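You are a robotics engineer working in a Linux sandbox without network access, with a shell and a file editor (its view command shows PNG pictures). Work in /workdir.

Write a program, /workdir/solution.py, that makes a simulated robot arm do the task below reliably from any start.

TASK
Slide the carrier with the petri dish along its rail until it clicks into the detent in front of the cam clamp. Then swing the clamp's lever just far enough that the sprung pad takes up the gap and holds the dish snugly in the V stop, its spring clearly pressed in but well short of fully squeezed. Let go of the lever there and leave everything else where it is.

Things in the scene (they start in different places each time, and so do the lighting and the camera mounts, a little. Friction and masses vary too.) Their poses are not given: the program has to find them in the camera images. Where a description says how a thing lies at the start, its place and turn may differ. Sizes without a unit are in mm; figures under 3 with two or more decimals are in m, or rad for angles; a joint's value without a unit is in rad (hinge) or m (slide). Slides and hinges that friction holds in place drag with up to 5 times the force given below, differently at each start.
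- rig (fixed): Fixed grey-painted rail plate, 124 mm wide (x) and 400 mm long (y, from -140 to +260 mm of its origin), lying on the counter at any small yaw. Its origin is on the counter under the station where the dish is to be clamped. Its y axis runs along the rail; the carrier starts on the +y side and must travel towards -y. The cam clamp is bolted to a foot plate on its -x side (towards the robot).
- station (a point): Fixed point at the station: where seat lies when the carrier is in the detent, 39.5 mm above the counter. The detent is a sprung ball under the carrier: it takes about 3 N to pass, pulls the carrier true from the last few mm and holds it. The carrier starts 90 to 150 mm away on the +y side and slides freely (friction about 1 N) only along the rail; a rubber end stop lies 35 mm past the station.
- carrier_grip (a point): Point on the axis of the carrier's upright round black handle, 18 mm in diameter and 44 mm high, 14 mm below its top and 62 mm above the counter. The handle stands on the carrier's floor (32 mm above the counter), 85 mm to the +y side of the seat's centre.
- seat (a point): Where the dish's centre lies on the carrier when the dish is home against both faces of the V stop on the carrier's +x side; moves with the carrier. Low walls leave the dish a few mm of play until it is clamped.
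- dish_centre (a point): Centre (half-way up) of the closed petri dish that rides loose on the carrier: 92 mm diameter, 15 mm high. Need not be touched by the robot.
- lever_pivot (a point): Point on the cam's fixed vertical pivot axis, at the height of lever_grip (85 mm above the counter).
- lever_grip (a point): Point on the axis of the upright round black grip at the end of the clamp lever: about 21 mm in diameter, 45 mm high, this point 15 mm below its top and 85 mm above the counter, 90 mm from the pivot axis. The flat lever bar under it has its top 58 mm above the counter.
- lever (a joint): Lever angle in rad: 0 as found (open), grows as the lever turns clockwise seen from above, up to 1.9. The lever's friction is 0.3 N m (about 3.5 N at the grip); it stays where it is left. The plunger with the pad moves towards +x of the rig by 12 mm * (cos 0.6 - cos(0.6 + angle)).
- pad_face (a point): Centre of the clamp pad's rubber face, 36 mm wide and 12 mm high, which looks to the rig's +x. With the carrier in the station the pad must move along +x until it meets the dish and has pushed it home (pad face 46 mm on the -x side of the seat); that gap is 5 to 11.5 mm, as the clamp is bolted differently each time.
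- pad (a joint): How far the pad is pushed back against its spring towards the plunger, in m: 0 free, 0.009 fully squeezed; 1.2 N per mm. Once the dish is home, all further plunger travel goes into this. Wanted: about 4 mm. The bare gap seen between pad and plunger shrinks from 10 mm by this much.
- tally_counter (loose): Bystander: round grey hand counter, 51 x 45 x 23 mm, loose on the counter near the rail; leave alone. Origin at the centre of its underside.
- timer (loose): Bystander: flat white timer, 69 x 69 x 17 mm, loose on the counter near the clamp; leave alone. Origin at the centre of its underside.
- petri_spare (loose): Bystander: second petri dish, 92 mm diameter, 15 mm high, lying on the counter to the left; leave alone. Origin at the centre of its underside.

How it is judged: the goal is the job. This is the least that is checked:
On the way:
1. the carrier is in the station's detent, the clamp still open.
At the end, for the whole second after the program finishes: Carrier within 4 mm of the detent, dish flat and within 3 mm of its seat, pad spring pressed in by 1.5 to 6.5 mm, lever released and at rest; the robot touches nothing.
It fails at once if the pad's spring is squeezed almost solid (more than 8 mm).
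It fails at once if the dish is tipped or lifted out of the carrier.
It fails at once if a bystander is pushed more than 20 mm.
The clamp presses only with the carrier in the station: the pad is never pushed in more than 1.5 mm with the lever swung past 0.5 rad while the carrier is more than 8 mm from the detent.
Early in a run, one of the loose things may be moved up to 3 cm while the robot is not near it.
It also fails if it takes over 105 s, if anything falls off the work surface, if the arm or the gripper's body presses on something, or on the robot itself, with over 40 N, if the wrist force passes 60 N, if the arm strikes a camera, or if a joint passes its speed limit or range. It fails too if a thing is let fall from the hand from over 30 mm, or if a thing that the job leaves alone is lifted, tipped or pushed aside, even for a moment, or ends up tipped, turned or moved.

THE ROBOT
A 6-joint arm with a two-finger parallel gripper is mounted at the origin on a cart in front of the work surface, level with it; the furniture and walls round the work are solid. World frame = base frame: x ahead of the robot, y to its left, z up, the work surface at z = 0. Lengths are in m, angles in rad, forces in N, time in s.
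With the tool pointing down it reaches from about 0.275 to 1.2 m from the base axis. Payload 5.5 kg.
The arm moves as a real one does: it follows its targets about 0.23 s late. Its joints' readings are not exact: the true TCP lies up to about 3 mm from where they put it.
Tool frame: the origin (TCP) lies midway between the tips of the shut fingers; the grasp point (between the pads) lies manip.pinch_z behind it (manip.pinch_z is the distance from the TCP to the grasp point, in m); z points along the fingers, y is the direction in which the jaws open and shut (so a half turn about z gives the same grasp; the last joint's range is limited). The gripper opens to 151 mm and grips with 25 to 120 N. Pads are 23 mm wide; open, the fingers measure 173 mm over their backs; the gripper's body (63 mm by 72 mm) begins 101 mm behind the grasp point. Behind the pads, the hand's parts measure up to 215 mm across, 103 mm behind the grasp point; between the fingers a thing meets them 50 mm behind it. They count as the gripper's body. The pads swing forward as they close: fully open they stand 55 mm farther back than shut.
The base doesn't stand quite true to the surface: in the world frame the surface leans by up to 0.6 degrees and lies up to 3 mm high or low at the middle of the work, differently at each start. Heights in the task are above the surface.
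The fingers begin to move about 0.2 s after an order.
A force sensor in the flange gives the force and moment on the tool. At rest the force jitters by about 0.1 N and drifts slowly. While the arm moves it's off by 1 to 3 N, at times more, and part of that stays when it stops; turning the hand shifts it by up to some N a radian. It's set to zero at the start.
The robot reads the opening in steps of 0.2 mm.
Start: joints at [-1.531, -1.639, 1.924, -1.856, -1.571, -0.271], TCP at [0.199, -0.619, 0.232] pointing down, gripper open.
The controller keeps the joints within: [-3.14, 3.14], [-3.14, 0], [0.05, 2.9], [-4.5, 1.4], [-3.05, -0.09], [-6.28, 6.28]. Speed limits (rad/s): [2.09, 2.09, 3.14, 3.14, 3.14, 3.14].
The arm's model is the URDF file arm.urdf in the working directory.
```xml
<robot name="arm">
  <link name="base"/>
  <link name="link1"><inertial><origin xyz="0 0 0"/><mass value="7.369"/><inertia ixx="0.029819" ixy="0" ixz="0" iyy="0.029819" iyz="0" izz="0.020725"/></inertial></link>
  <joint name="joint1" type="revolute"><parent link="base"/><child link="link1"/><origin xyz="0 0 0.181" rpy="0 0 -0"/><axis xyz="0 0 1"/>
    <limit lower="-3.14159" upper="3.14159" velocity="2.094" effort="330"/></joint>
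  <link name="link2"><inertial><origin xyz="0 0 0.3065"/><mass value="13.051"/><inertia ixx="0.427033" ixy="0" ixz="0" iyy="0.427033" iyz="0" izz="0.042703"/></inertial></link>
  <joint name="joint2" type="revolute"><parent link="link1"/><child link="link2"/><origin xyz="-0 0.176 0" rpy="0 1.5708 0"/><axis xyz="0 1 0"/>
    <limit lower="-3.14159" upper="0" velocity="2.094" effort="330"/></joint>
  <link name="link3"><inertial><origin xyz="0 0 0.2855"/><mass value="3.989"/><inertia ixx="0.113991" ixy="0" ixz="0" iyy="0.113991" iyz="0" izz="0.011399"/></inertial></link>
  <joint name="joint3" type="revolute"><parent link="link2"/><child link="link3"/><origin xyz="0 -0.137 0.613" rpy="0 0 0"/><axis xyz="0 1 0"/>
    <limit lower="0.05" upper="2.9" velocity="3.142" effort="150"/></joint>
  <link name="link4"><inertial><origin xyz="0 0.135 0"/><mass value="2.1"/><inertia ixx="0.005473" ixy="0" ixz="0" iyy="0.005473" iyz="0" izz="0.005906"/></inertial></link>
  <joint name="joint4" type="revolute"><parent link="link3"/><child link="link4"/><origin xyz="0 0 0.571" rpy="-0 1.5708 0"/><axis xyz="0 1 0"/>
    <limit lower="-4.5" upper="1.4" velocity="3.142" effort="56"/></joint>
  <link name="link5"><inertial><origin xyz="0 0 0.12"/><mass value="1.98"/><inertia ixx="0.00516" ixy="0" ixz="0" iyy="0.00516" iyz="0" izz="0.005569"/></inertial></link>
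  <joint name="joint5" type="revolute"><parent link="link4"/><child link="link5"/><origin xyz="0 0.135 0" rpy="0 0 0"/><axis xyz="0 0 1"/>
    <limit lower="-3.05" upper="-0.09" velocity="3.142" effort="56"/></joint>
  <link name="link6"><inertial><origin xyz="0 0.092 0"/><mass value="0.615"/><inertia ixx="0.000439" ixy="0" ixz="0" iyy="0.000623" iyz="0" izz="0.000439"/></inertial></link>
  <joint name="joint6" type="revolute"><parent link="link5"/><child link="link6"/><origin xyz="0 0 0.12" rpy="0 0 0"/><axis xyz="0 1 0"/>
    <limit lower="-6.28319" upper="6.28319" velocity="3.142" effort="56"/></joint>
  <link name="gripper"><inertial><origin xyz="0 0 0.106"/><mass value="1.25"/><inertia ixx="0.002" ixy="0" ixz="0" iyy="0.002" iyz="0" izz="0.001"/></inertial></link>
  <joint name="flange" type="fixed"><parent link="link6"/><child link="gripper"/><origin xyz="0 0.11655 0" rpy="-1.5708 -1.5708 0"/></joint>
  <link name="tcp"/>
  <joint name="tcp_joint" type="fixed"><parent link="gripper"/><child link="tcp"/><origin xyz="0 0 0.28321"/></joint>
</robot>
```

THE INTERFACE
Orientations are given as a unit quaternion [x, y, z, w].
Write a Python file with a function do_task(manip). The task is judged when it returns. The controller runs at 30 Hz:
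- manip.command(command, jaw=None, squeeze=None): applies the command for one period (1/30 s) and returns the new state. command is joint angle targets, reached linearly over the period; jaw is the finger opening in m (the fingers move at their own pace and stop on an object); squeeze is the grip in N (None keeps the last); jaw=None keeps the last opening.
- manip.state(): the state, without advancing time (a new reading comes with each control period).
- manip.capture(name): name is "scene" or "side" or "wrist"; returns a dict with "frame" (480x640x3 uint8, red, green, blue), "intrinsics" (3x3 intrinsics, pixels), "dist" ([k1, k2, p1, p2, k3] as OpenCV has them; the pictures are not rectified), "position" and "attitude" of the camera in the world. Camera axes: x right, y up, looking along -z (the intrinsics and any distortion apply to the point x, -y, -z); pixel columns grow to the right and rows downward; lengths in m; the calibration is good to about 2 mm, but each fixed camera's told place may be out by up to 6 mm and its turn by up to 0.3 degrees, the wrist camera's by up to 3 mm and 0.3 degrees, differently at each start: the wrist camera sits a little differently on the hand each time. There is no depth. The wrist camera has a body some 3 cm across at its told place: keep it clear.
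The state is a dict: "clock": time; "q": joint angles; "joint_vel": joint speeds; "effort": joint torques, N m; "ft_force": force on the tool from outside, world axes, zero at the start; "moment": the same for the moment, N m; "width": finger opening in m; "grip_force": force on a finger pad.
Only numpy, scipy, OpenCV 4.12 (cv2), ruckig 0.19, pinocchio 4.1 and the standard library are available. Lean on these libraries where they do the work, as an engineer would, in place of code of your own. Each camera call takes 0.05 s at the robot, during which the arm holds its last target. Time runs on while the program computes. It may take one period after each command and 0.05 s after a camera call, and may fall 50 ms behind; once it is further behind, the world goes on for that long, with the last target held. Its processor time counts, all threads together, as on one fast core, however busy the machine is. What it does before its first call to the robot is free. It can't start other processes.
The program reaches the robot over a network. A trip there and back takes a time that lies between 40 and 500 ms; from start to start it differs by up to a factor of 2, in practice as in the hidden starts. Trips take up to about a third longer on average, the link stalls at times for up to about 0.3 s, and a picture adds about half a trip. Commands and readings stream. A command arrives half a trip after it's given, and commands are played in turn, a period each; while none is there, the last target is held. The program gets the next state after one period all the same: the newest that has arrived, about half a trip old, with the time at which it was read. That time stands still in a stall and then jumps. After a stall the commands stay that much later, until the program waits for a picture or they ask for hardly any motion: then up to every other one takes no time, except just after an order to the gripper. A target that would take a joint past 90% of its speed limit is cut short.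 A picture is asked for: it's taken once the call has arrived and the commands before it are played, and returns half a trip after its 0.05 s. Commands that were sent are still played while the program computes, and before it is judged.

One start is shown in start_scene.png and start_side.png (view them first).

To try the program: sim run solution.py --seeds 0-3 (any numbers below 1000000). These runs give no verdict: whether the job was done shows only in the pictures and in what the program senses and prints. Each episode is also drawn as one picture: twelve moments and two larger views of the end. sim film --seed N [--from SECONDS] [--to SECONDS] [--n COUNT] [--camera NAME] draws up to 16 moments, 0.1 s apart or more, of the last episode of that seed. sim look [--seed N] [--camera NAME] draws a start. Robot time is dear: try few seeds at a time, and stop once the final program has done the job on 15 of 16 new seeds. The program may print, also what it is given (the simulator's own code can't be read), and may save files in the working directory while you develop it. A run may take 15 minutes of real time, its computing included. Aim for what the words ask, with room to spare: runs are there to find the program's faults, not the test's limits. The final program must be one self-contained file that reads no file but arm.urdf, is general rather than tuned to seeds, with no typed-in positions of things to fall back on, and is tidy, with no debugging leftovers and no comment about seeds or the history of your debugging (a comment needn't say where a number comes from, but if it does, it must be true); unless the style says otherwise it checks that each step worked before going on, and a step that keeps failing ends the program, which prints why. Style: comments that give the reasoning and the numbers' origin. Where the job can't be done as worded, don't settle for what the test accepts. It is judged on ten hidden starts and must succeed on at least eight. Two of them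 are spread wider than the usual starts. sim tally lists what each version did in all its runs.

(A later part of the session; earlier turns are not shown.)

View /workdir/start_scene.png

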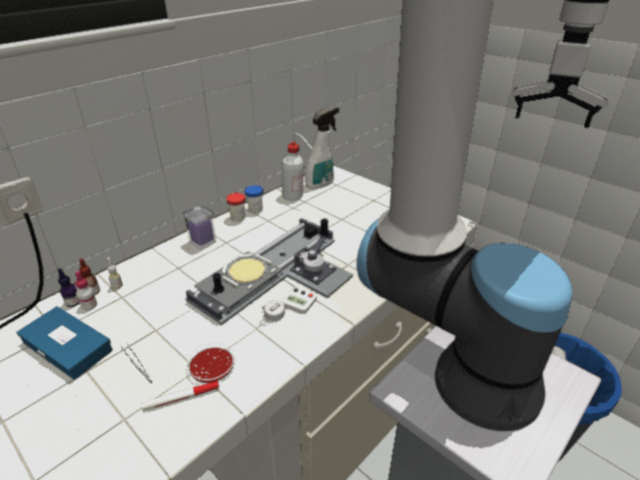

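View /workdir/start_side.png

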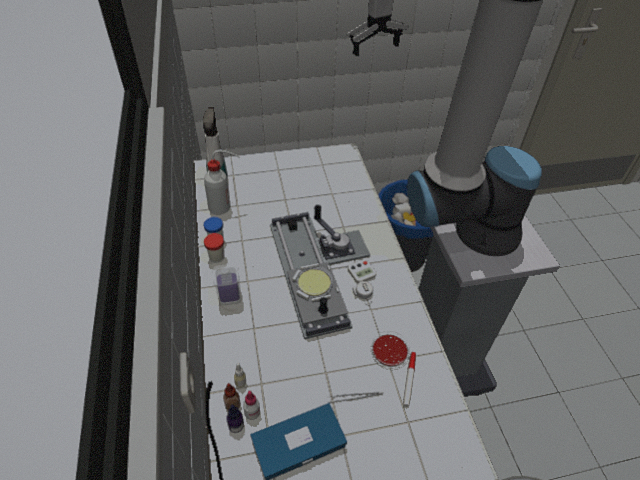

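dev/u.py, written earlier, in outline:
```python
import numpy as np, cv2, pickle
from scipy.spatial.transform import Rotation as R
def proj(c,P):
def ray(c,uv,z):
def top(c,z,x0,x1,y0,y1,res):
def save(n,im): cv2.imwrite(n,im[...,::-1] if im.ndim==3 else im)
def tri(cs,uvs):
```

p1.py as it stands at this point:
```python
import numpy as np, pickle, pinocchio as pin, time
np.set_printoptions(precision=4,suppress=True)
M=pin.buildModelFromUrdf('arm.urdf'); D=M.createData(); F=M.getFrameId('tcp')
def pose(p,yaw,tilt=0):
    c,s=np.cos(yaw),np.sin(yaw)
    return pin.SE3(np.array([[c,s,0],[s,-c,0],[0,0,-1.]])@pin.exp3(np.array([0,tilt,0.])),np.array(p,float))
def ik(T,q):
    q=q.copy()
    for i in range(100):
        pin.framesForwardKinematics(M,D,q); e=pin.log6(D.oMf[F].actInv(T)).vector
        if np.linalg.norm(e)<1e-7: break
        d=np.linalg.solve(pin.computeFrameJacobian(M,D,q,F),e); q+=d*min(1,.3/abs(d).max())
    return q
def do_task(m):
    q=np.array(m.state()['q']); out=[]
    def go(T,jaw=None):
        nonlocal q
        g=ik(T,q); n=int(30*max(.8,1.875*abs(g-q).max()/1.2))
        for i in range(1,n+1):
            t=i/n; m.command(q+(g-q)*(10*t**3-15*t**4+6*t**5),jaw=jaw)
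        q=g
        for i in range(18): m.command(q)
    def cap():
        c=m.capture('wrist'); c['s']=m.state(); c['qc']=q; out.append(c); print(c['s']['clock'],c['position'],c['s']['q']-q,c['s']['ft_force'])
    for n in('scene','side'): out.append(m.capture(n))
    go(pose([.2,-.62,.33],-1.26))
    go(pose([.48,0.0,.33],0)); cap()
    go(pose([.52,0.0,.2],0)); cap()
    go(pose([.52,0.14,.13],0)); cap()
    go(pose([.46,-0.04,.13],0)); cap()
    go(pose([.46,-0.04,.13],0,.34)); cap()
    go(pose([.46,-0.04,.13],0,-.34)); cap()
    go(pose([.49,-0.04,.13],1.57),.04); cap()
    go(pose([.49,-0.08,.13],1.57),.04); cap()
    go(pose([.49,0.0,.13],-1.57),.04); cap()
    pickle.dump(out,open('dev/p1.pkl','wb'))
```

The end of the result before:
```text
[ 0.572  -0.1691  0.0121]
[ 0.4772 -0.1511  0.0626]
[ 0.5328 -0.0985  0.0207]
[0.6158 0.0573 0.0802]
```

```bash
cd /workdir/dev; python3 -c "
from u import *
o=pickle.load(open('p1.pkl','rb'))[2:]
rig=(.572,-.1691,-.187)
save('t.png',np.vstack([rtop(o[0],rig,.008,-.2,.08,-.16,.28,.0003),rtop(o[1],rig,.04,-.08,.08,-.16,.28,.0003)]))
"
```

View /workdir/dev/t.png

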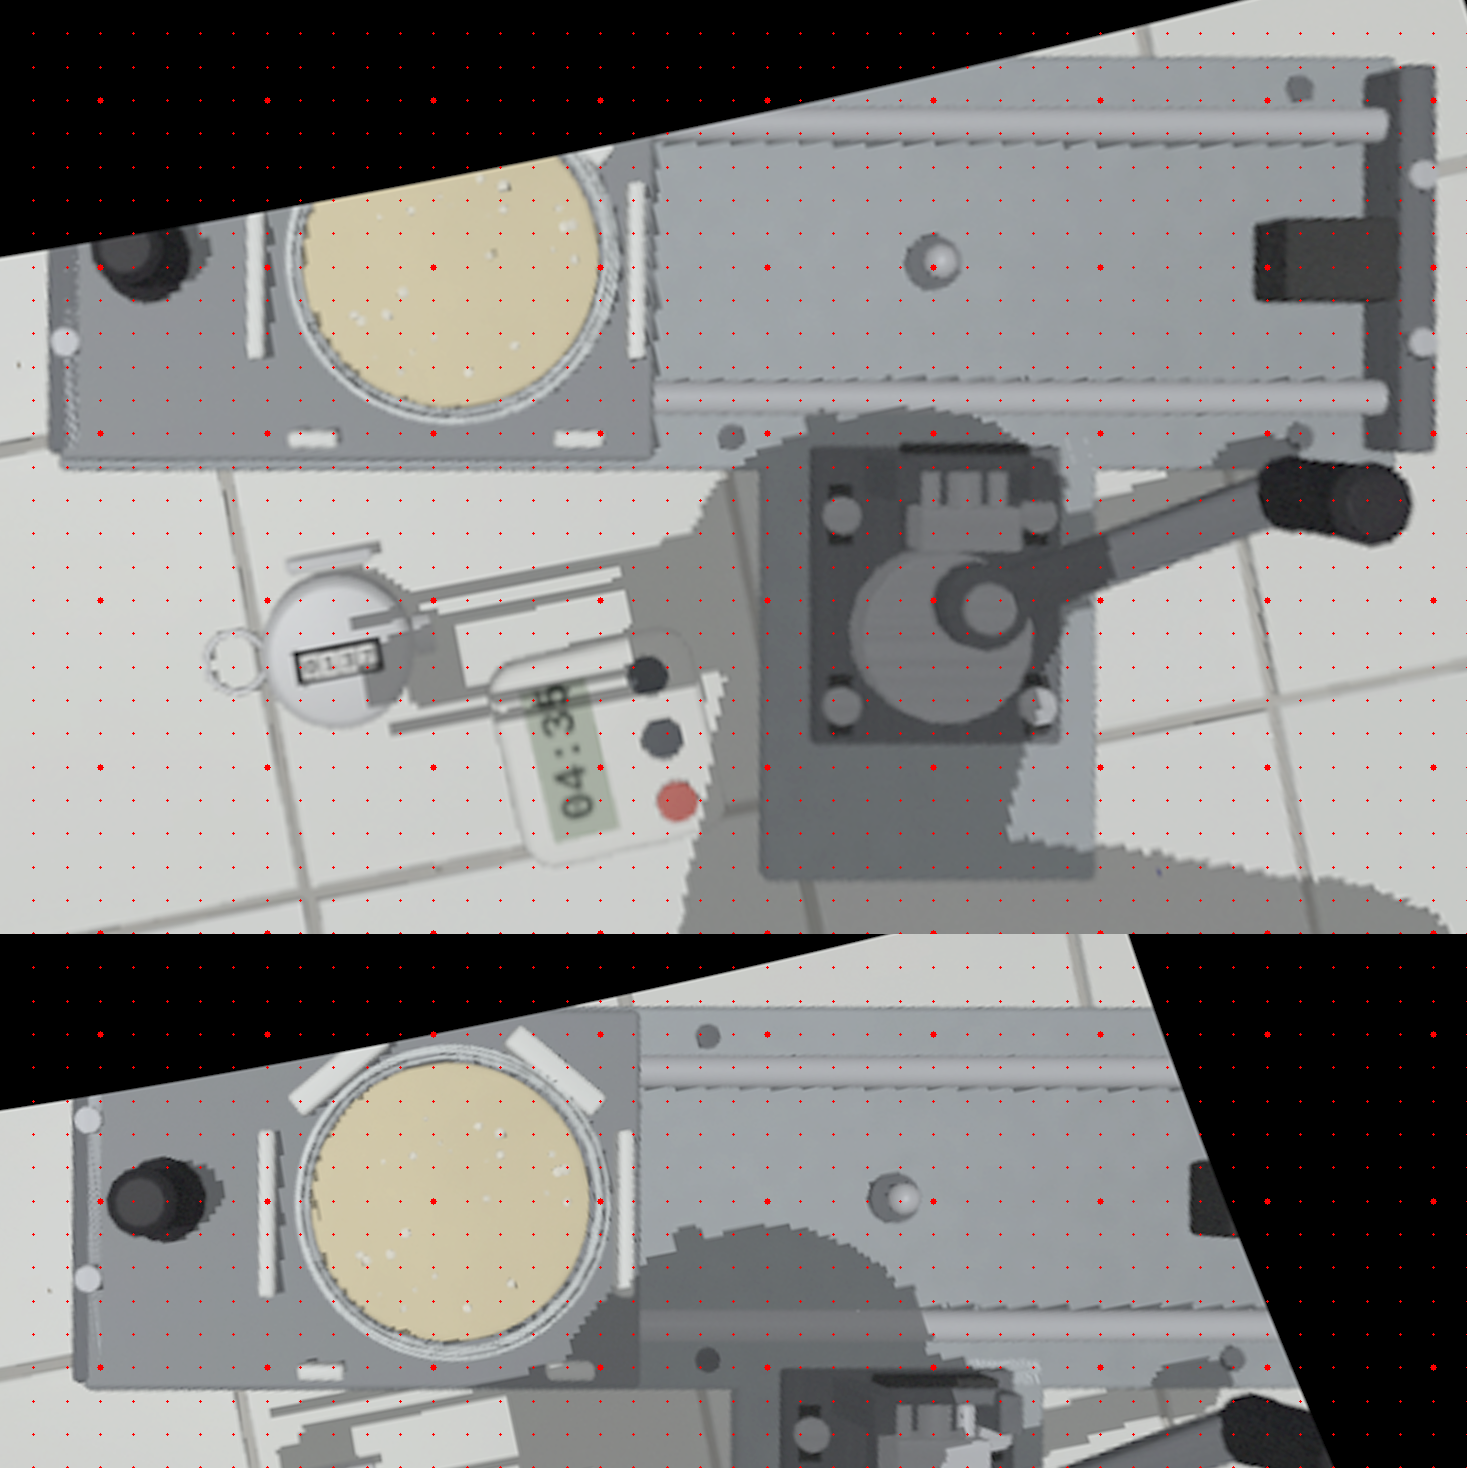

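```bash
cd /workdir; cat > dev/coarse.py <<'E'
from u import *
def coarse(c):
    res=.004
    xs=np.arange(.15,1.0,res); ys=np.arange(-.8,.8,res)
    X,Y=np.meshgrid(xs,ys,indexing='ij')
    uv=proj(c,np.stack([X,Y,X*0+.015],-1)).astype(np.float32)
    g=cv2.cvtColor(c['frame'],cv2.COLOR_RGB2GRAY).astype(np.float32)
    im=cv2.remap(cv2.GaussianBlur(g,(0,0),.7),uv[...,0],uv[...,1],cv2.INTER_LINEAR,borderMode=cv2.BORDER_REPLICATE)
    white=cv2.blur(cv2.dilate(cv2.medianBlur(im,5),np.ones((41,41),np.uint8)),(21,21))
    im=np.clip((.9-im/np.maximum(white,1))/.2,0,1)
    k=np.arange(-75,76)*res; U,V=np.meshgrid(k,k,indexing='ij'); best=[]
    for yaw in np.arange(-.8,.81,.025):
        x=np.cos(yaw)*U+np.sin(yaw)*V; y=-np.sin(yaw)*U+np.cos(yaw)*V
        d=np.minimum(np.maximum(abs(x)-.062,abs(y-.06)-.2),np.maximum(abs(x+.1)-.085,abs(y)-.05))
        a=(d<0)&(d>-.02); b=(d>0)&(d<.02)
        s=cv2.filter2D(im,-1,(a/a.sum()-b/b.sum()).astype(np.float32))
        i,j=np.unravel_index(s.argmax(),s.shape); best.append((float(s[i,j]),xs[i],ys[j],yaw))
    return max(best)
E
cd dev; python3 -c "
from coarse import *
import time
o=pickle.load(open('p1.pkl','rb'))
t=time.time();print(coarse(o[0]),coarse(o[1]),time.time()-t)
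"; cd ..
python3 - <<'E'
s=open('p1.py').read()
s=s[:s.index("    for n in('scene'")]
u=open('dev/u.py').read(); c=open('dev/coarse.py').read().replace('from u import *','')
s=u+c+s+'''    for n in('scene','side'): out.append(m.capture(n))
    r=coarse(out[1]); print(r,coarse(out[0]))
    def view(x,y,z,yaw):
        a=r[3]; cs,sn=np.cos(a),np.sin(a)
        go(pose([r[1]+cs*x-sn*y-.09*np.cos(a+yaw),r[2]+sn*x+cs*y-.09*np.sin(a+yaw),z-.2225],a+yaw)); cap()
    go(pose([.2,-.62,.33],-1.26))
    view(.06,.06,.52,0)
    view(.06,.16,.36,0)
    view(.03,-.03,.345,0)
    view(-.06,.05,.345,1.57)
    view(-.04,.22,.345,1.57)
    view(0,-.05,.345,1.57)
    pickle.dump(out,open('dev/s_%d.pkl'%(abs(out[0]['position'][0])*1e5),'wb'))
'''
open('p2.py','w').write(s)
E
sim run p2.py --seeds 1-3; ls dev
```

```text
(0.41070401668548584, np.float64(0.5500000000000004), np.float64(-0.15999999999999948), np.float64(-0.1999999999999995)) (0.6994919776916504, np.float64(0.5700000000000004), np.float64(-0.15199999999999947), np.float64(-0.1999999999999995)) 0.9713189601898193
seed 1: ran (19.9 s, 0.56 s of it while the program computed)
  peaks (forces smoothed over 0.04 s; joint_speed as a share of its limit): {'wrist_N': 3.22, 'joint_speed': 0.55}
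  printed:
    (0.7343277335166931, np.float64(0.6180000000000004), np.float64(0.12000000000000077), np.float64(0.17500000000000082)) (0.5855829119682312, np.float64(0.6020000000000004), np.float64(0.12400000000000078), np.float64(0.17500000000000082))
    6.5583 [0.6678 0.1847 0.52  ] [-0.  0.  0. -0. -0. -0.] [ 0.9496  4.7303 -0.1234]
    8.5667 [0.6504 0.2832 0.3602] [-0.     -0.     -0.      0.0001 -0.     -0.    ] [0.9047 4.8874 0.427 ]
    10.625 [0.6539 0.0911 0.345 ] [ 0.  0. -0. -0. -0.  0.] [1.6452 5.3573 0.1119]
    14.3417 [0.5549 0.1599 0.345 ] [ 0. -0.  0.  0.  0.  0.] [-3.8936  7.3415 -0.3359]
    16.3417 [0.5451 0.3306 0.345 ] [-0.0001 -0.      0.      0.      0.     -0.0001] [-4.2224  5.828   0.1776]
    18.4167 [0.6314 0.0723 0.345 ] [ 0.0001 -0.      0.      0.     -0.      0.0001] [-4.1653  6.3915  0.26  ]
seed 2: ran (18.53 s, 0.42 s of it while the program computed)
  peaks (forces smoothed over 0.04 s; joint_speed as a share of its limit): {'wrist_N': 3.24, 'joint_speed': 0.56}
  printed:
    (0.7036455273628235, np.float64(0.5700000000000004), np.float64(-0.011999999999999345), np.float64(-0.1749999999999995)) (0.584179699420929, np.float64(0.5380000000000004), np.float64(-0.011999999999999345), np.float64(-0.1999999999999995))
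    5.825 [0.639  0.0317 0.52  ] [-0. -0. -0.  0.  0. -0.] [-0.2831  0.8535  0.4993]
    7.7417 [0.6564 0.1302 0.3602] [-0.     -0.     -0.      0.0001  0.     -0.    ] [-0.4172  1.1386  0.0013]
    9.6167 [ 0.5939 -0.0514  0.345 ] [ 0.0001  0.     -0.     -0.      0.      0.0001] [-0.1812  1.1769  0.0569]
    13.225 [0.5245 0.0471 0.345 ] [-0.  0.  0. -0. -0.  0.] [-2.1138  1.5081  0.0292]
    15.1417 [0.5737 0.2108 0.345 ] [-0.0001 -0.      0.      0.      0.     -0.0001] [-2.0412  1.4182 -0.168 ]
    17.0917 [ 0.5662 -0.0614  0.345 ] [ 0.0001 -0.     -0.     -0.     -0.      0.0001] [-2.0222  1.3294 -0.2546]
seed 3: ran (18.07 s, 0.38 s of it while the program computed)
  peaks (forces smoothed over 0.04 s; joint_speed as a share of its limit): {'wrist_N': 3.18, 'joint_speed': 0.56}
  printed:
    (0.7089163661003113, np.float64(0.6260000000000004), np.float64(-0.023999999999999355), np.float64(0.05000000000000071)) (0.5674088001251221, np.float64(0.6100000000000004), np.float64(-0.023999999999999355), np.float64(0.05000000000000071))
    5.5917 [0.6835 0.034  0.52  ] [-0. -0. -0.  0.  0.  0.] [-1.0882 -0.2579 -0.7702]
    7.5083 [0.6785 0.1339 0.3602] [-0.     -0.     -0.      0.0001 -0.     -0.    ] [-1.4844 -0.7361 -0.647 ]
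    9.4 [ 0.6581 -0.0571  0.345 ] [ 0.0001  0.     -0.      0.     -0.      0.0001] [-1.6814  0.1874 -0.5339]
    12.925 [0.5684 0.0235 0.345 ] [ 0. -0. -0.  0. -0.  0.] [-1.9786 -1.3751 -0.8277]
    14.7917 [0.5799 0.1941 0.345 ] [-0.0001 -0.      0.     -0.     -0.     -0.0001] [-2.4457 -1.6521 -0.9423]
    16.6417 [ 0.6333 -0.0731  0.345 ] [ 0.0001 -0.      0.      0.      0.      0.0001] [-2.2247 -1.1545 -0.3968]
seed 1 drawn, picture: /workdir/pics/film_5_1.png
seed 2 drawn, picture: /workdir/pics/film_5_2.png
seed 3 drawn, picture: /workdir/pics/film_5_3.png
3 run
coarse.py
p0.pkl
p1.pkl
s_12564.pkl
s_14938.pkl
s_15333.pkl
t.png
u.py
```

```bash
cd /workdir/dev; ls -tr s_*; i=1; for f in $(ls -tr s_*); do mv $f s$i.pkl; i=$((i+1)); done; python3 -c "
from u import *
r=[]
for i in (1,2,3):
  o=pickle.load(open(f's{i}.pkl','rb'))[2:]; print(o[0]['position'])
  r.append(np.hstack([o[j]['frame'] for j in (0,2,3)]))
save('t.png',np.vstack(r))
"
```

View /workdir/dev/t.png

```text
s_14938.pkl
s_15333.pkl
s_12564.pkl
[0.6835 0.034  0.52  ]
[0.639  0.0317 0.52  ]
[0.6678 0.1847 0.52  ]
```

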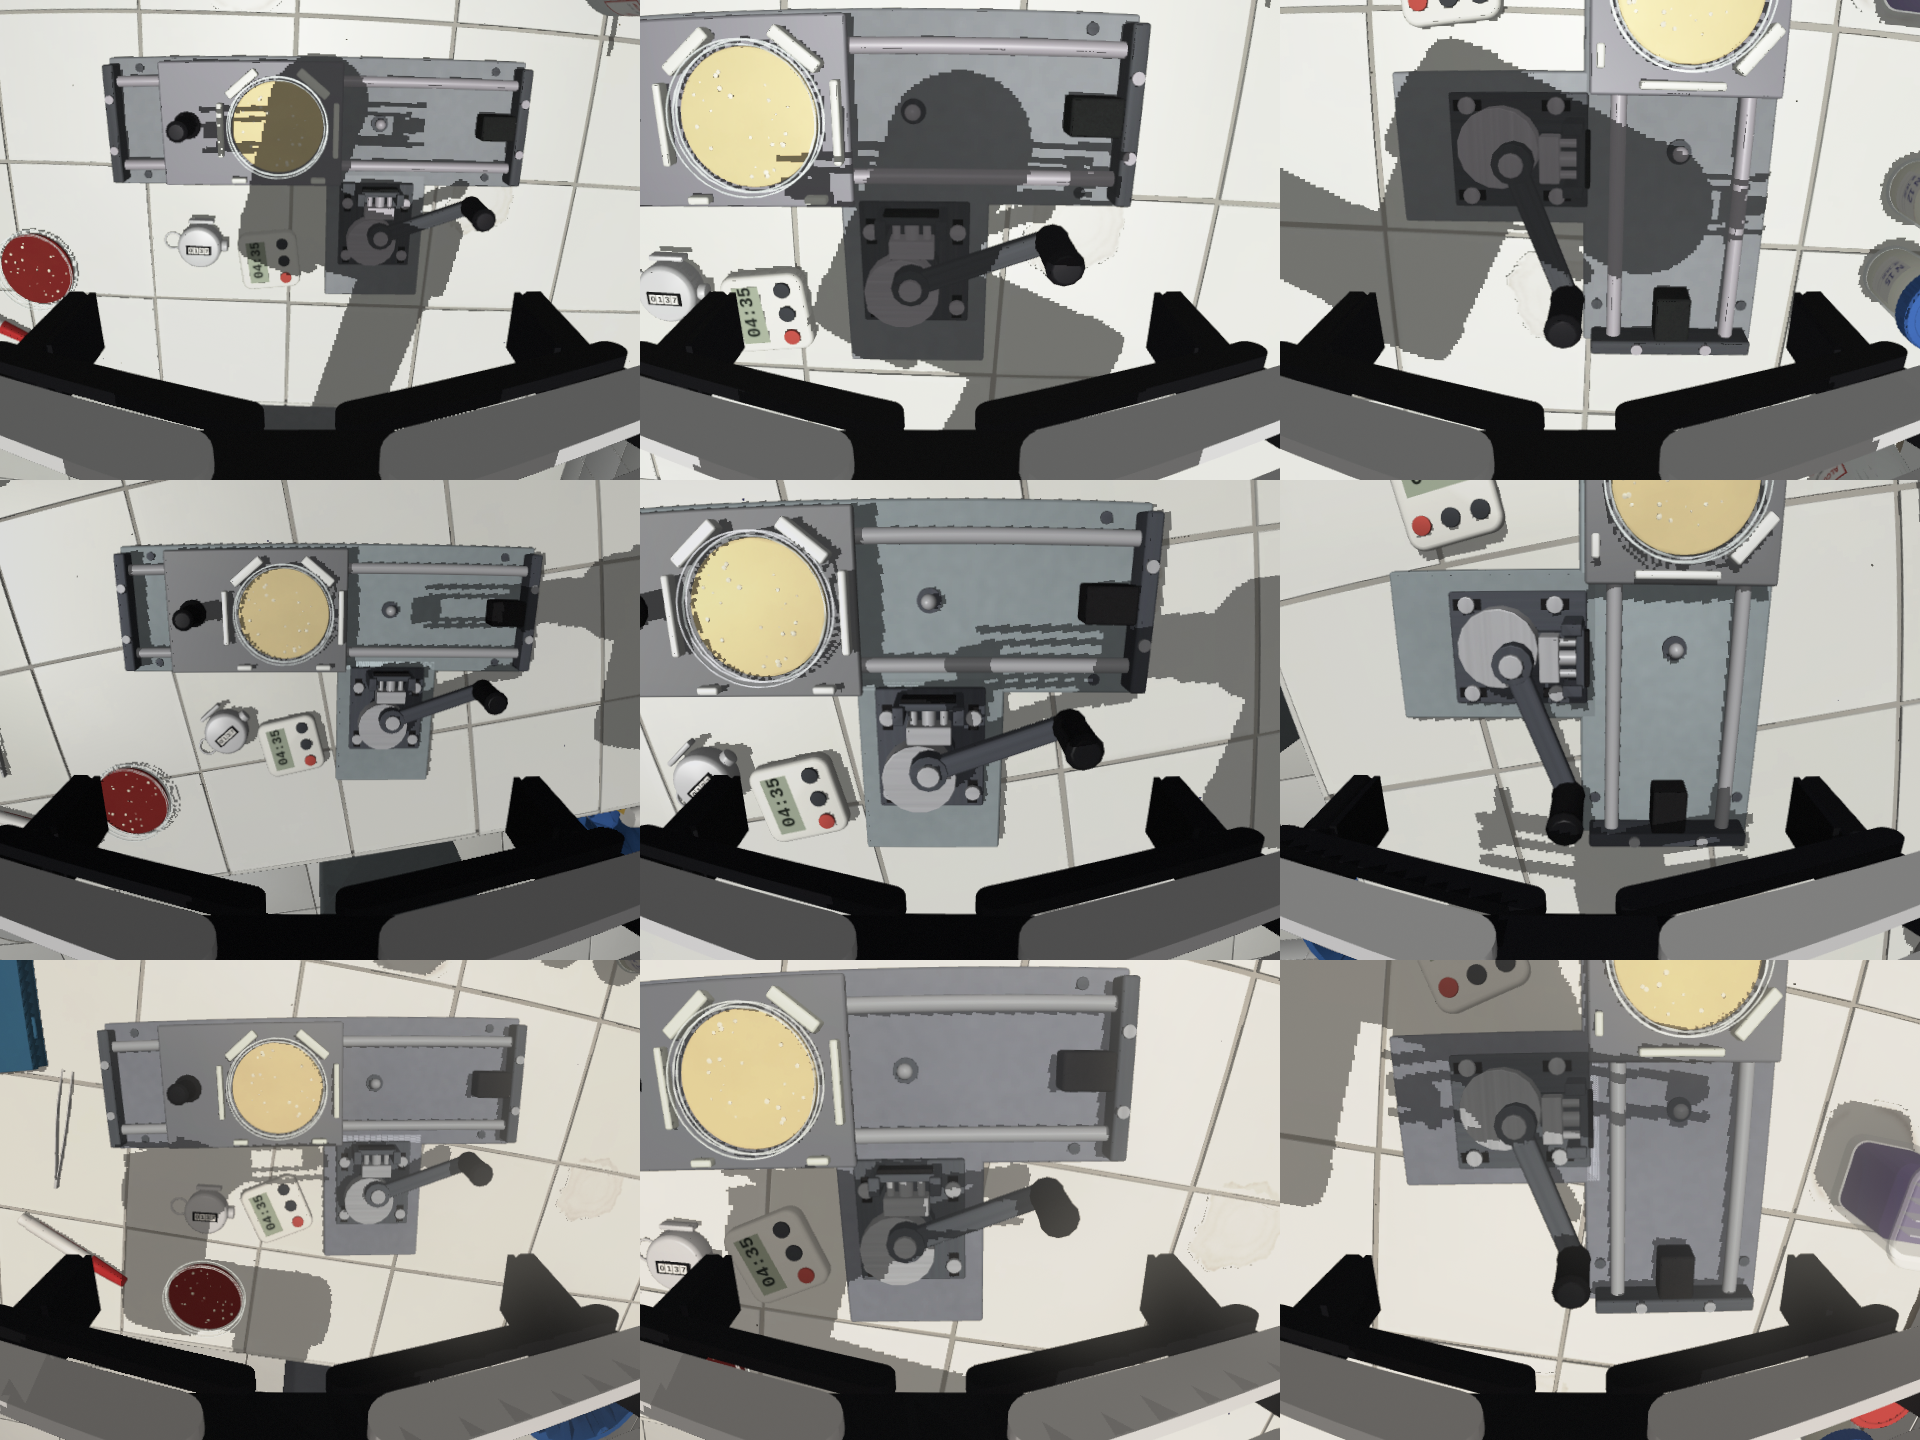

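```bash
cd /workdir/dev; python3 -c "
from u import *
o=pickle.load(open('s2.pkl','rb'))[2:]
b=tri([o[0],o[2],o[3]],[[391,130],[289,122],[394,170]]);print(b)
print(tri([o[0],o[2],o[3]],[[393,243],[288,297],[231,186]])-b)
rig=(b[0],b[1],-.185)
save('t.png',np.vstack([np.hstack([rtop(o[3],rig,.046,-.15,-.03,-.11,.05,.0002),rtop(o[2],rig,.046,-.15,-.03,-.11,.05,.0002)]),np.hstack([rtop(o[1],rig,.042,-.07,.07,.05,.21,.0002),rtop(o[4],rig,.042,-.07,.07,.05,.21,.0002)])]))
"
```

View /workdir/dev/t.png

```text
[ 0.5607 -0.0286  0.0237]
[-0.0945  0.0171  0.0459]
```

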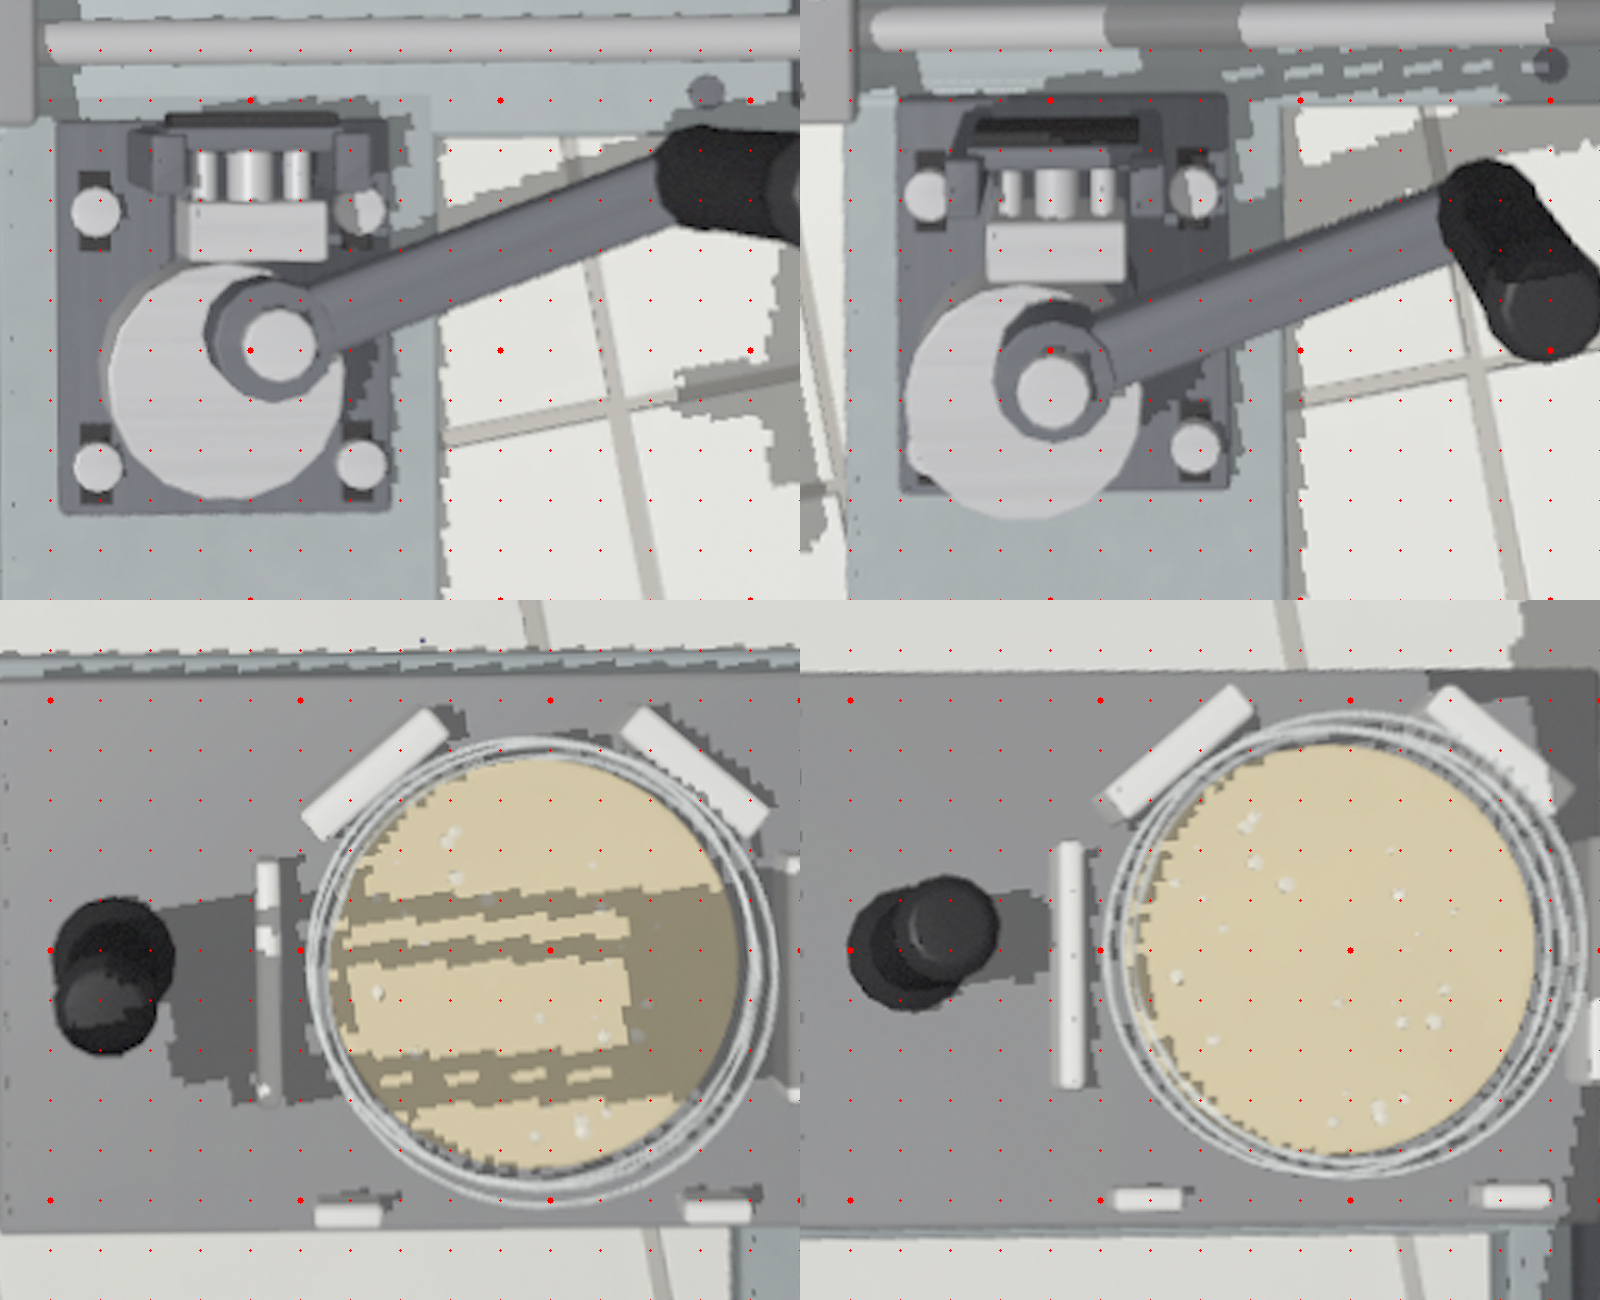

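```bash
cd /workdir/dev; cat > cal.py <<'E'
from coarse import *
from scipy.optimize import least_squares
from scipy.ndimage import map_coordinates
from scipy.sparse import lil_matrix
# name: part, kind, sign, depth, dims(mm): box(cx,cy,sx,sy,z,ang) disc(cx,cy,r,z)
P={
'plate':('rig','b',-1,8,[0,60,124,400,8,0],'xX'),
'foot':('rig','b',-1,8,[-123.5,0,123,100,8,0],'xyY'),
'stop':('rig','b',-1,20,[0,-112,24,34,30,0],'xXY'),
'det':('rig','d',-1,4,[0,0,8,12]),
**{f'sc{i}{j}':('rig','d',-1,1,[x,y,4,9]) for i,x in enumerate((-52,52)) for j,y in enumerate((-110,60,230))},
**{f'eb{i}{j}':('rig','d',1,1,[x,y,4,33]) for i,x in enumerate((-24,24)) for j,y in enumerate((-134,254))},
'cap':('clamp','d',1,2,[0,0,7,63]),
'base':('clamp','b',-1,4,[-1,0,88,74,12,0],'xyY'),
**{f'bo{i}{j}':('clamp','d',1,3,[x,y,5.5,16]) for i,x in enumerate((-35,22)) for j,y in enumerate((-30,30))},
'cam':('lever','d',1,10,[-9.9,6.8,24,46]),
'bar':('lever','b',-1,6,[55*np.cos(-1.22),55*np.sin(-1.22),40,14,58,-1.22],'yY'),
'grip':('lever','d',-1,40,[90*np.cos(-1.22),90*np.sin(-1.22),10,98]),
'plunger':('plunger','b',1,10,[20.1,0,12,28,46,0],'xXyY'),
'rods':('pad','b',1,1,[31,0,10,7,43,0],'X'),
'rubber':('pad','b',-1,10,[42.6,0,3,34,45.5,0],'xX'),
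'w0':('carrier','b',1,10,[-3,54,48,4,42,0],'yYxX'),
'w1':('carrier','b',1,10,[-3,-54,48,4,42,0],'yYxX'),
'v0':('carrier','b',1,10,[37,33,7,32,44,.72],'yYxX'),
'v1':('carrier','b',1,10,[37,-33,7,32,44,-.72],'yYxX'),
's0':('carrier','b',1,10,[-52,37,4,13,42,0],'yYxX'),
's1':('carrier','b',1,10,[-52,-37,4,13,42,0],'yYxX'),
'handle':('carrier','d',-1,40,[0,85,9,75]),
'hbase':('carrier','d',-1,2,[0,85,12,35]),
}
D0={k:np.array(v[4],float) for k,v in P.items()}
def prim(k,d):
    v=P[k]; d0=v[4]
    if v[1]=='d':
        n=max(12,int(d0[2]*2)); a=np.arange(n)*2*np.pi/n; N=np.c_[np.cos(a),np.sin(a),a*0]
        return (np.array([d[0],d[1],d[3]])+d[2]*N)/1e3,N
    p=[];N=[]
    for s in v[5]:
        ax=int(s in'yY'); sg=1 if s.isupper() else -1; L=d0[3-ax]
        n=int(np.clip(L/2.5,2,40)); t=(np.arange(n)+.5)/n-.5
        q=np.zeros((n,3)); q[:,ax]=sg*d[2+ax]/2; q[:,1-ax]=t*(d[3-ax]-1.5); m=np.zeros((n,3)); m[:,ax]=sg
        p.append(q);N.append(m)
    Rz=rz(d[5]); return (np.vstack(p)@Rz.T+[d[0],d[1],d[4]])/1e3,np.vstack(N)@Rz.T
def rz(a): c,s=np.cos(a),np.sin(a); return np.array([[c,-s,0],[s,c,0],[0,0,1]])
def build(D):
    p,n,key=[],[],[]
    for k in P:
        a,b=prim(k,D[k]); p.append(a);n.append(b);key+=[k]*len(a)
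    return dict(p=np.vstack(p),n=np.vstack(n),key=np.array(key),part=np.array([P[k][0] for k in key]),sign=np.array([P[k][2] for k in key]),depth=np.array([P[k][3] for k in key])/1e3)
# x: 0-5 rig, 6-11 mount, 12 clampx, 13 carrier, 14 lever, 15 squeeze, 16 clamp y
def place(M,x):
    p=M['p'].copy();n=M['n'].copy(); pt=M['part']
    m=pt=='lever'; Rz=rz(-x[14]); p[m]=p[m]@Rz.T; n[m]=n[m]@Rz.T
    p[(pt=='plunger')|(pt=='pad'),0]+=.012*(np.cos(.6)-np.cos(.6+x[14])); p[pt=='pad',0]-=x[15]
    p[(pt!='rig')&(pt!='carrier'),:2]+=[x[12],x[16]]; p[pt=='carrier',1]+=x[13]
    return p,n
def cam(c,x):
    Rc=R.from_quat(c['attitude']).as_matrix()@np.diag([1,-1,-1]); t=c['position']+Rc@x[6:9]; Rc=Rc@cv2.Rodrigues(x[9:12])[0]
    Rr=cv2.Rodrigues(np.array([x[3],x[4],0]))[0]@rz(x[5]); return Rr.T@Rc,Rr.T@(t-x[:3])
def pix(c,x,p):
    Rc,t=cam(c,x); q=(p-t)@Rc; q=q[...,:2]/q[...,2:]; q=q*(1+c['dist'][0]*(q**2).sum(-1,keepdims=True)); K=c['intrinsics']; return q*K[0,0]+K[:2,2]
def vis(c,M,x):
    p,n=place(M,x); t=cam(c,x)[1]; uv=pix(c,x,p); d=t-p
    T=pix(c,x,p+1e-3*np.c_[-n[:,1],n[:,0],n[:,2]])-uv; N=np.c_[T[:,1],-T[:,0]]; N/=np.linalg.norm(N,axis=1)[:,None]
    N*=np.sign(((pix(c,x,p+1e-3*n)-uv)*N).sum(1))[:,None]
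    ok=((n*d).sum(1)/d[:,2]*M['depth']<.0007)&(uv[:,0]>8)&(uv[:,0]<632)&(uv[:,1]>8)&((uv[:,1]<c.get('lim',285))|((abs(uv[:,0]-315)<170)&(uv[:,1]<350)&('lim' not in c)))
    def at(z): return p+d*((z-p[:,2])/d[:,2])[:,None]
    h=at(.032); ok&=~((M['part']=='rig')&(p[:,2]<.032)&(abs(h[:,0])<.059)&(abs(h[:,1]-x[13]-.022)<.085))
    h=(at(.055)-[x[12],0,0])@rz(-1.22-x[14]); ok&=~((p[:,2]<.05)&(h[:,0]>-.013)&(h[:,0]<.11)&(abs(h[:,1])<.012))
    return uv,N*-M['sign'][:,None],ok
def prep(c):
    g=np.log(cv2.cvtColor(c['frame'],cv2.COLOR_RGB2GRAY).astype(np.float32)+20); c['g']=g
    c['gr']={s:[cv2.Sobel(cv2.GaussianBlur(g,(0,0),s),-1,*d,ksize=1)/2 for d in((1,0),(0,1))] for s in(.6,1.5)}
def slope(c,uv,N,s):
    u=uv.astype(np.float32); gx,gy=[cv2.remap(g,u[...,0],u[...,1],cv2.INTER_LINEAR) for g in c['gr'][s]]
    a=gx*N[...,0]+gy*N[...,1]; return a-abs(gx*N[...,1]-gy*N[...,0])*.5
def match(c,M,x,r):
    uv,N,ok=vis(c,M,x); i=np.flatnonzero(ok); uv,N=uv[i],N[i]; t=np.arange(-r-.5,r+.6,.5)
    s=slope(c,uv[:,None]+t[None,:,None]*N[:,None],N[:,None],.6)
    m=s[:,1:-1]; pk=(m>=s[:,:-2])&(m>s[:,2:])&(m>.02); j=np.where(pk,np.minimum(m,.15)*np.exp(-(t[1:-1]/r)**2),0).argmax(1); k=np.arange(len(j)); g=pk[k,j]
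    w=np.maximum(s-.5*m[k,j][:,None],0)*(abs(t-t[j+1][:,None])<=1.01); o=(w*t).sum(1)/np.maximum(w.sum(1),1e-9)
    return i[g],(uv+o[:,None]*N)[g],N[g]
SIG=np.array([1,1,.004,.008,.008,1,.002,.002,.002,.004,.004,.004,.01,1,.003,1e-5,.002])
def resid(cs,M,x,ms):
    p=place(M,x)[0]; return [((pix(c,x,p[i])-uv)*N).sum(1) for c,(i,uv,N) in zip(cs,ms)]
def rob(r): return np.sign(r)*np.sqrt(np.log1p((r/.4)**2))
def fit(cs,M,x,x0,rs):
    for r in rs:
        ms=[match(c,M,x,r) for c in cs]
        x=least_squares(lambda x:np.r_[rob(np.concatenate(resid(cs,M,x,ms))*2/r)*.5,(x-x0)/SIG],x,x_scale='jac',max_nfev=15).x
    return x,ms
def init(o,M):
    r=coarse(o[1]); x=np.zeros(17); x[[0,1,5]]=r[1:]; x[12]=-.098; x[13]=.12; x0=x.copy(); c=o[2]; best=[]
    g=np.arange(-.03,.031,.002); T=np.stack(np.meshgrid(g,g,[0]),-1).reshape(-1,1,3)
    for dy in np.arange(-.04,.041,.01):
        y=x.copy(); y[5]+=dy; uv,N,ok=vis(c,M,y); ok&=M['part']=='rig'
        s=np.clip(slope(c,pix(c,y,M['p'][ok]+T),N[ok],1.5),0,.06).mean(1); y[:3]+=rz(y[5])@T[s.argmax(),0]; best.append((s.max(),y))
    x=max(best,key=lambda b:b[0])[1]
    for k,part,g in((13,'carrier',np.arange(.05,.17,.001)),(12,'clamp',np.arange(-.11,-.085,.001))):
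        s=[]
        for v in g:
            x[k]=v; uv,N,ok=vis(c,M,x); ok&=M['part']==part; s.append(np.clip(slope(c,uv[ok][None],N[ok],1.5),0,.06).mean())
        x[k]=g[np.argmax(s)]
    x=fit([c],M,x,x0,[4,3])[0]
    return x,x0
def draw(c,M,x,z=3):
    im=cv2.resize((255*(c['frame']/255.)**.6).astype(np.uint8),None,fx=z,fy=z,interpolation=cv2.INTER_CUBIC); uv,N,ok=vis(c,M,x)
    for u in uv[ok]: cv2.circle(im,tuple(np.round((u+.5)*z-.5).astype(int)),1,(255,0,0),-1)
    return im
if __name__=='__main__':
    M=build(D0); S=[]
    for f in('p1','s1','s2','s3'):
        o=pickle.load(open(f+'.pkl','rb')); cs=o[2:]
        if f=='p1':
            for c in cs[6:]: c['lim']=235
        for c in cs: prep(c)
        x,x0=init(o,M); x,ms=fit(cs,M,x,x0,[12,8,5,3,2]); print(f,x,[len(m[0]) for m in ms],[round(float(np.median(abs(r))),2) for r in resid(cs,M,x,ms)]); S.append([cs,x,x0])
    pickle.dump(S,open('S.pkl','wb'))
    cs,x,_=S[2]; save('t.png',np.vstack([draw(cs[0],M,x)[100:950,200:1800],draw(cs[3],M,x)[:1100,200:1800]]))
E
python3 cal.py
```

View /workdir/dev/t.png

```text
p1 [ 0.5742 -0.1682  0.0009  0.0023  0.0026 -0.1908 -0.0024 -0.0046 -0.0001 -0.0051  0.0033  0.0052 -0.0965  0.1461 -0.0058  0.     -0.0002] [465, 388, 91, 296, 316, 192, 105, 103, 191] [0.33, 0.46, 0.4, 0.39, 0.73, 0.83, 0.77, 0.55, 0.19]
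s1 [ 0.6253 -0.0318 -0.0007 -0.0008 -0.0122  0.035  -0.0017 -0.0016 -0.0008 -0.0034  0.0029  0.0039 -0.101   0.0973 -0.0055  0.     -0.0001] [619, 271, 426, 484, 207, 220] [0.36, 0.74, 0.38, 0.26, 0.69, 0.45]
s2 [ 0.5623 -0.0272 -0.0011  0.0008 -0.0022 -0.1784 -0.002  -0.0039 -0.0017 -0.0041  0.0005  0.0008 -0.0993  0.103  -0.0063  0.      0.0001] [629, 264, 438, 447, 181, 253] [0.49, 0.73, 0.39, 0.43, 0.85, 0.53]
s3 [ 0.6195  0.1153 -0.0009 -0.0034  0.0037  0.1814  0.0001 -0.0028 -0.0012 -0.0032  0.003   0.0054 -0.0997  0.0919 -0.005   0.     -0.    ] [630, 279, 426, 484, 185, 217] [0.45, 0.75, 0.36, 0.33, 0.66, 0.55]
```

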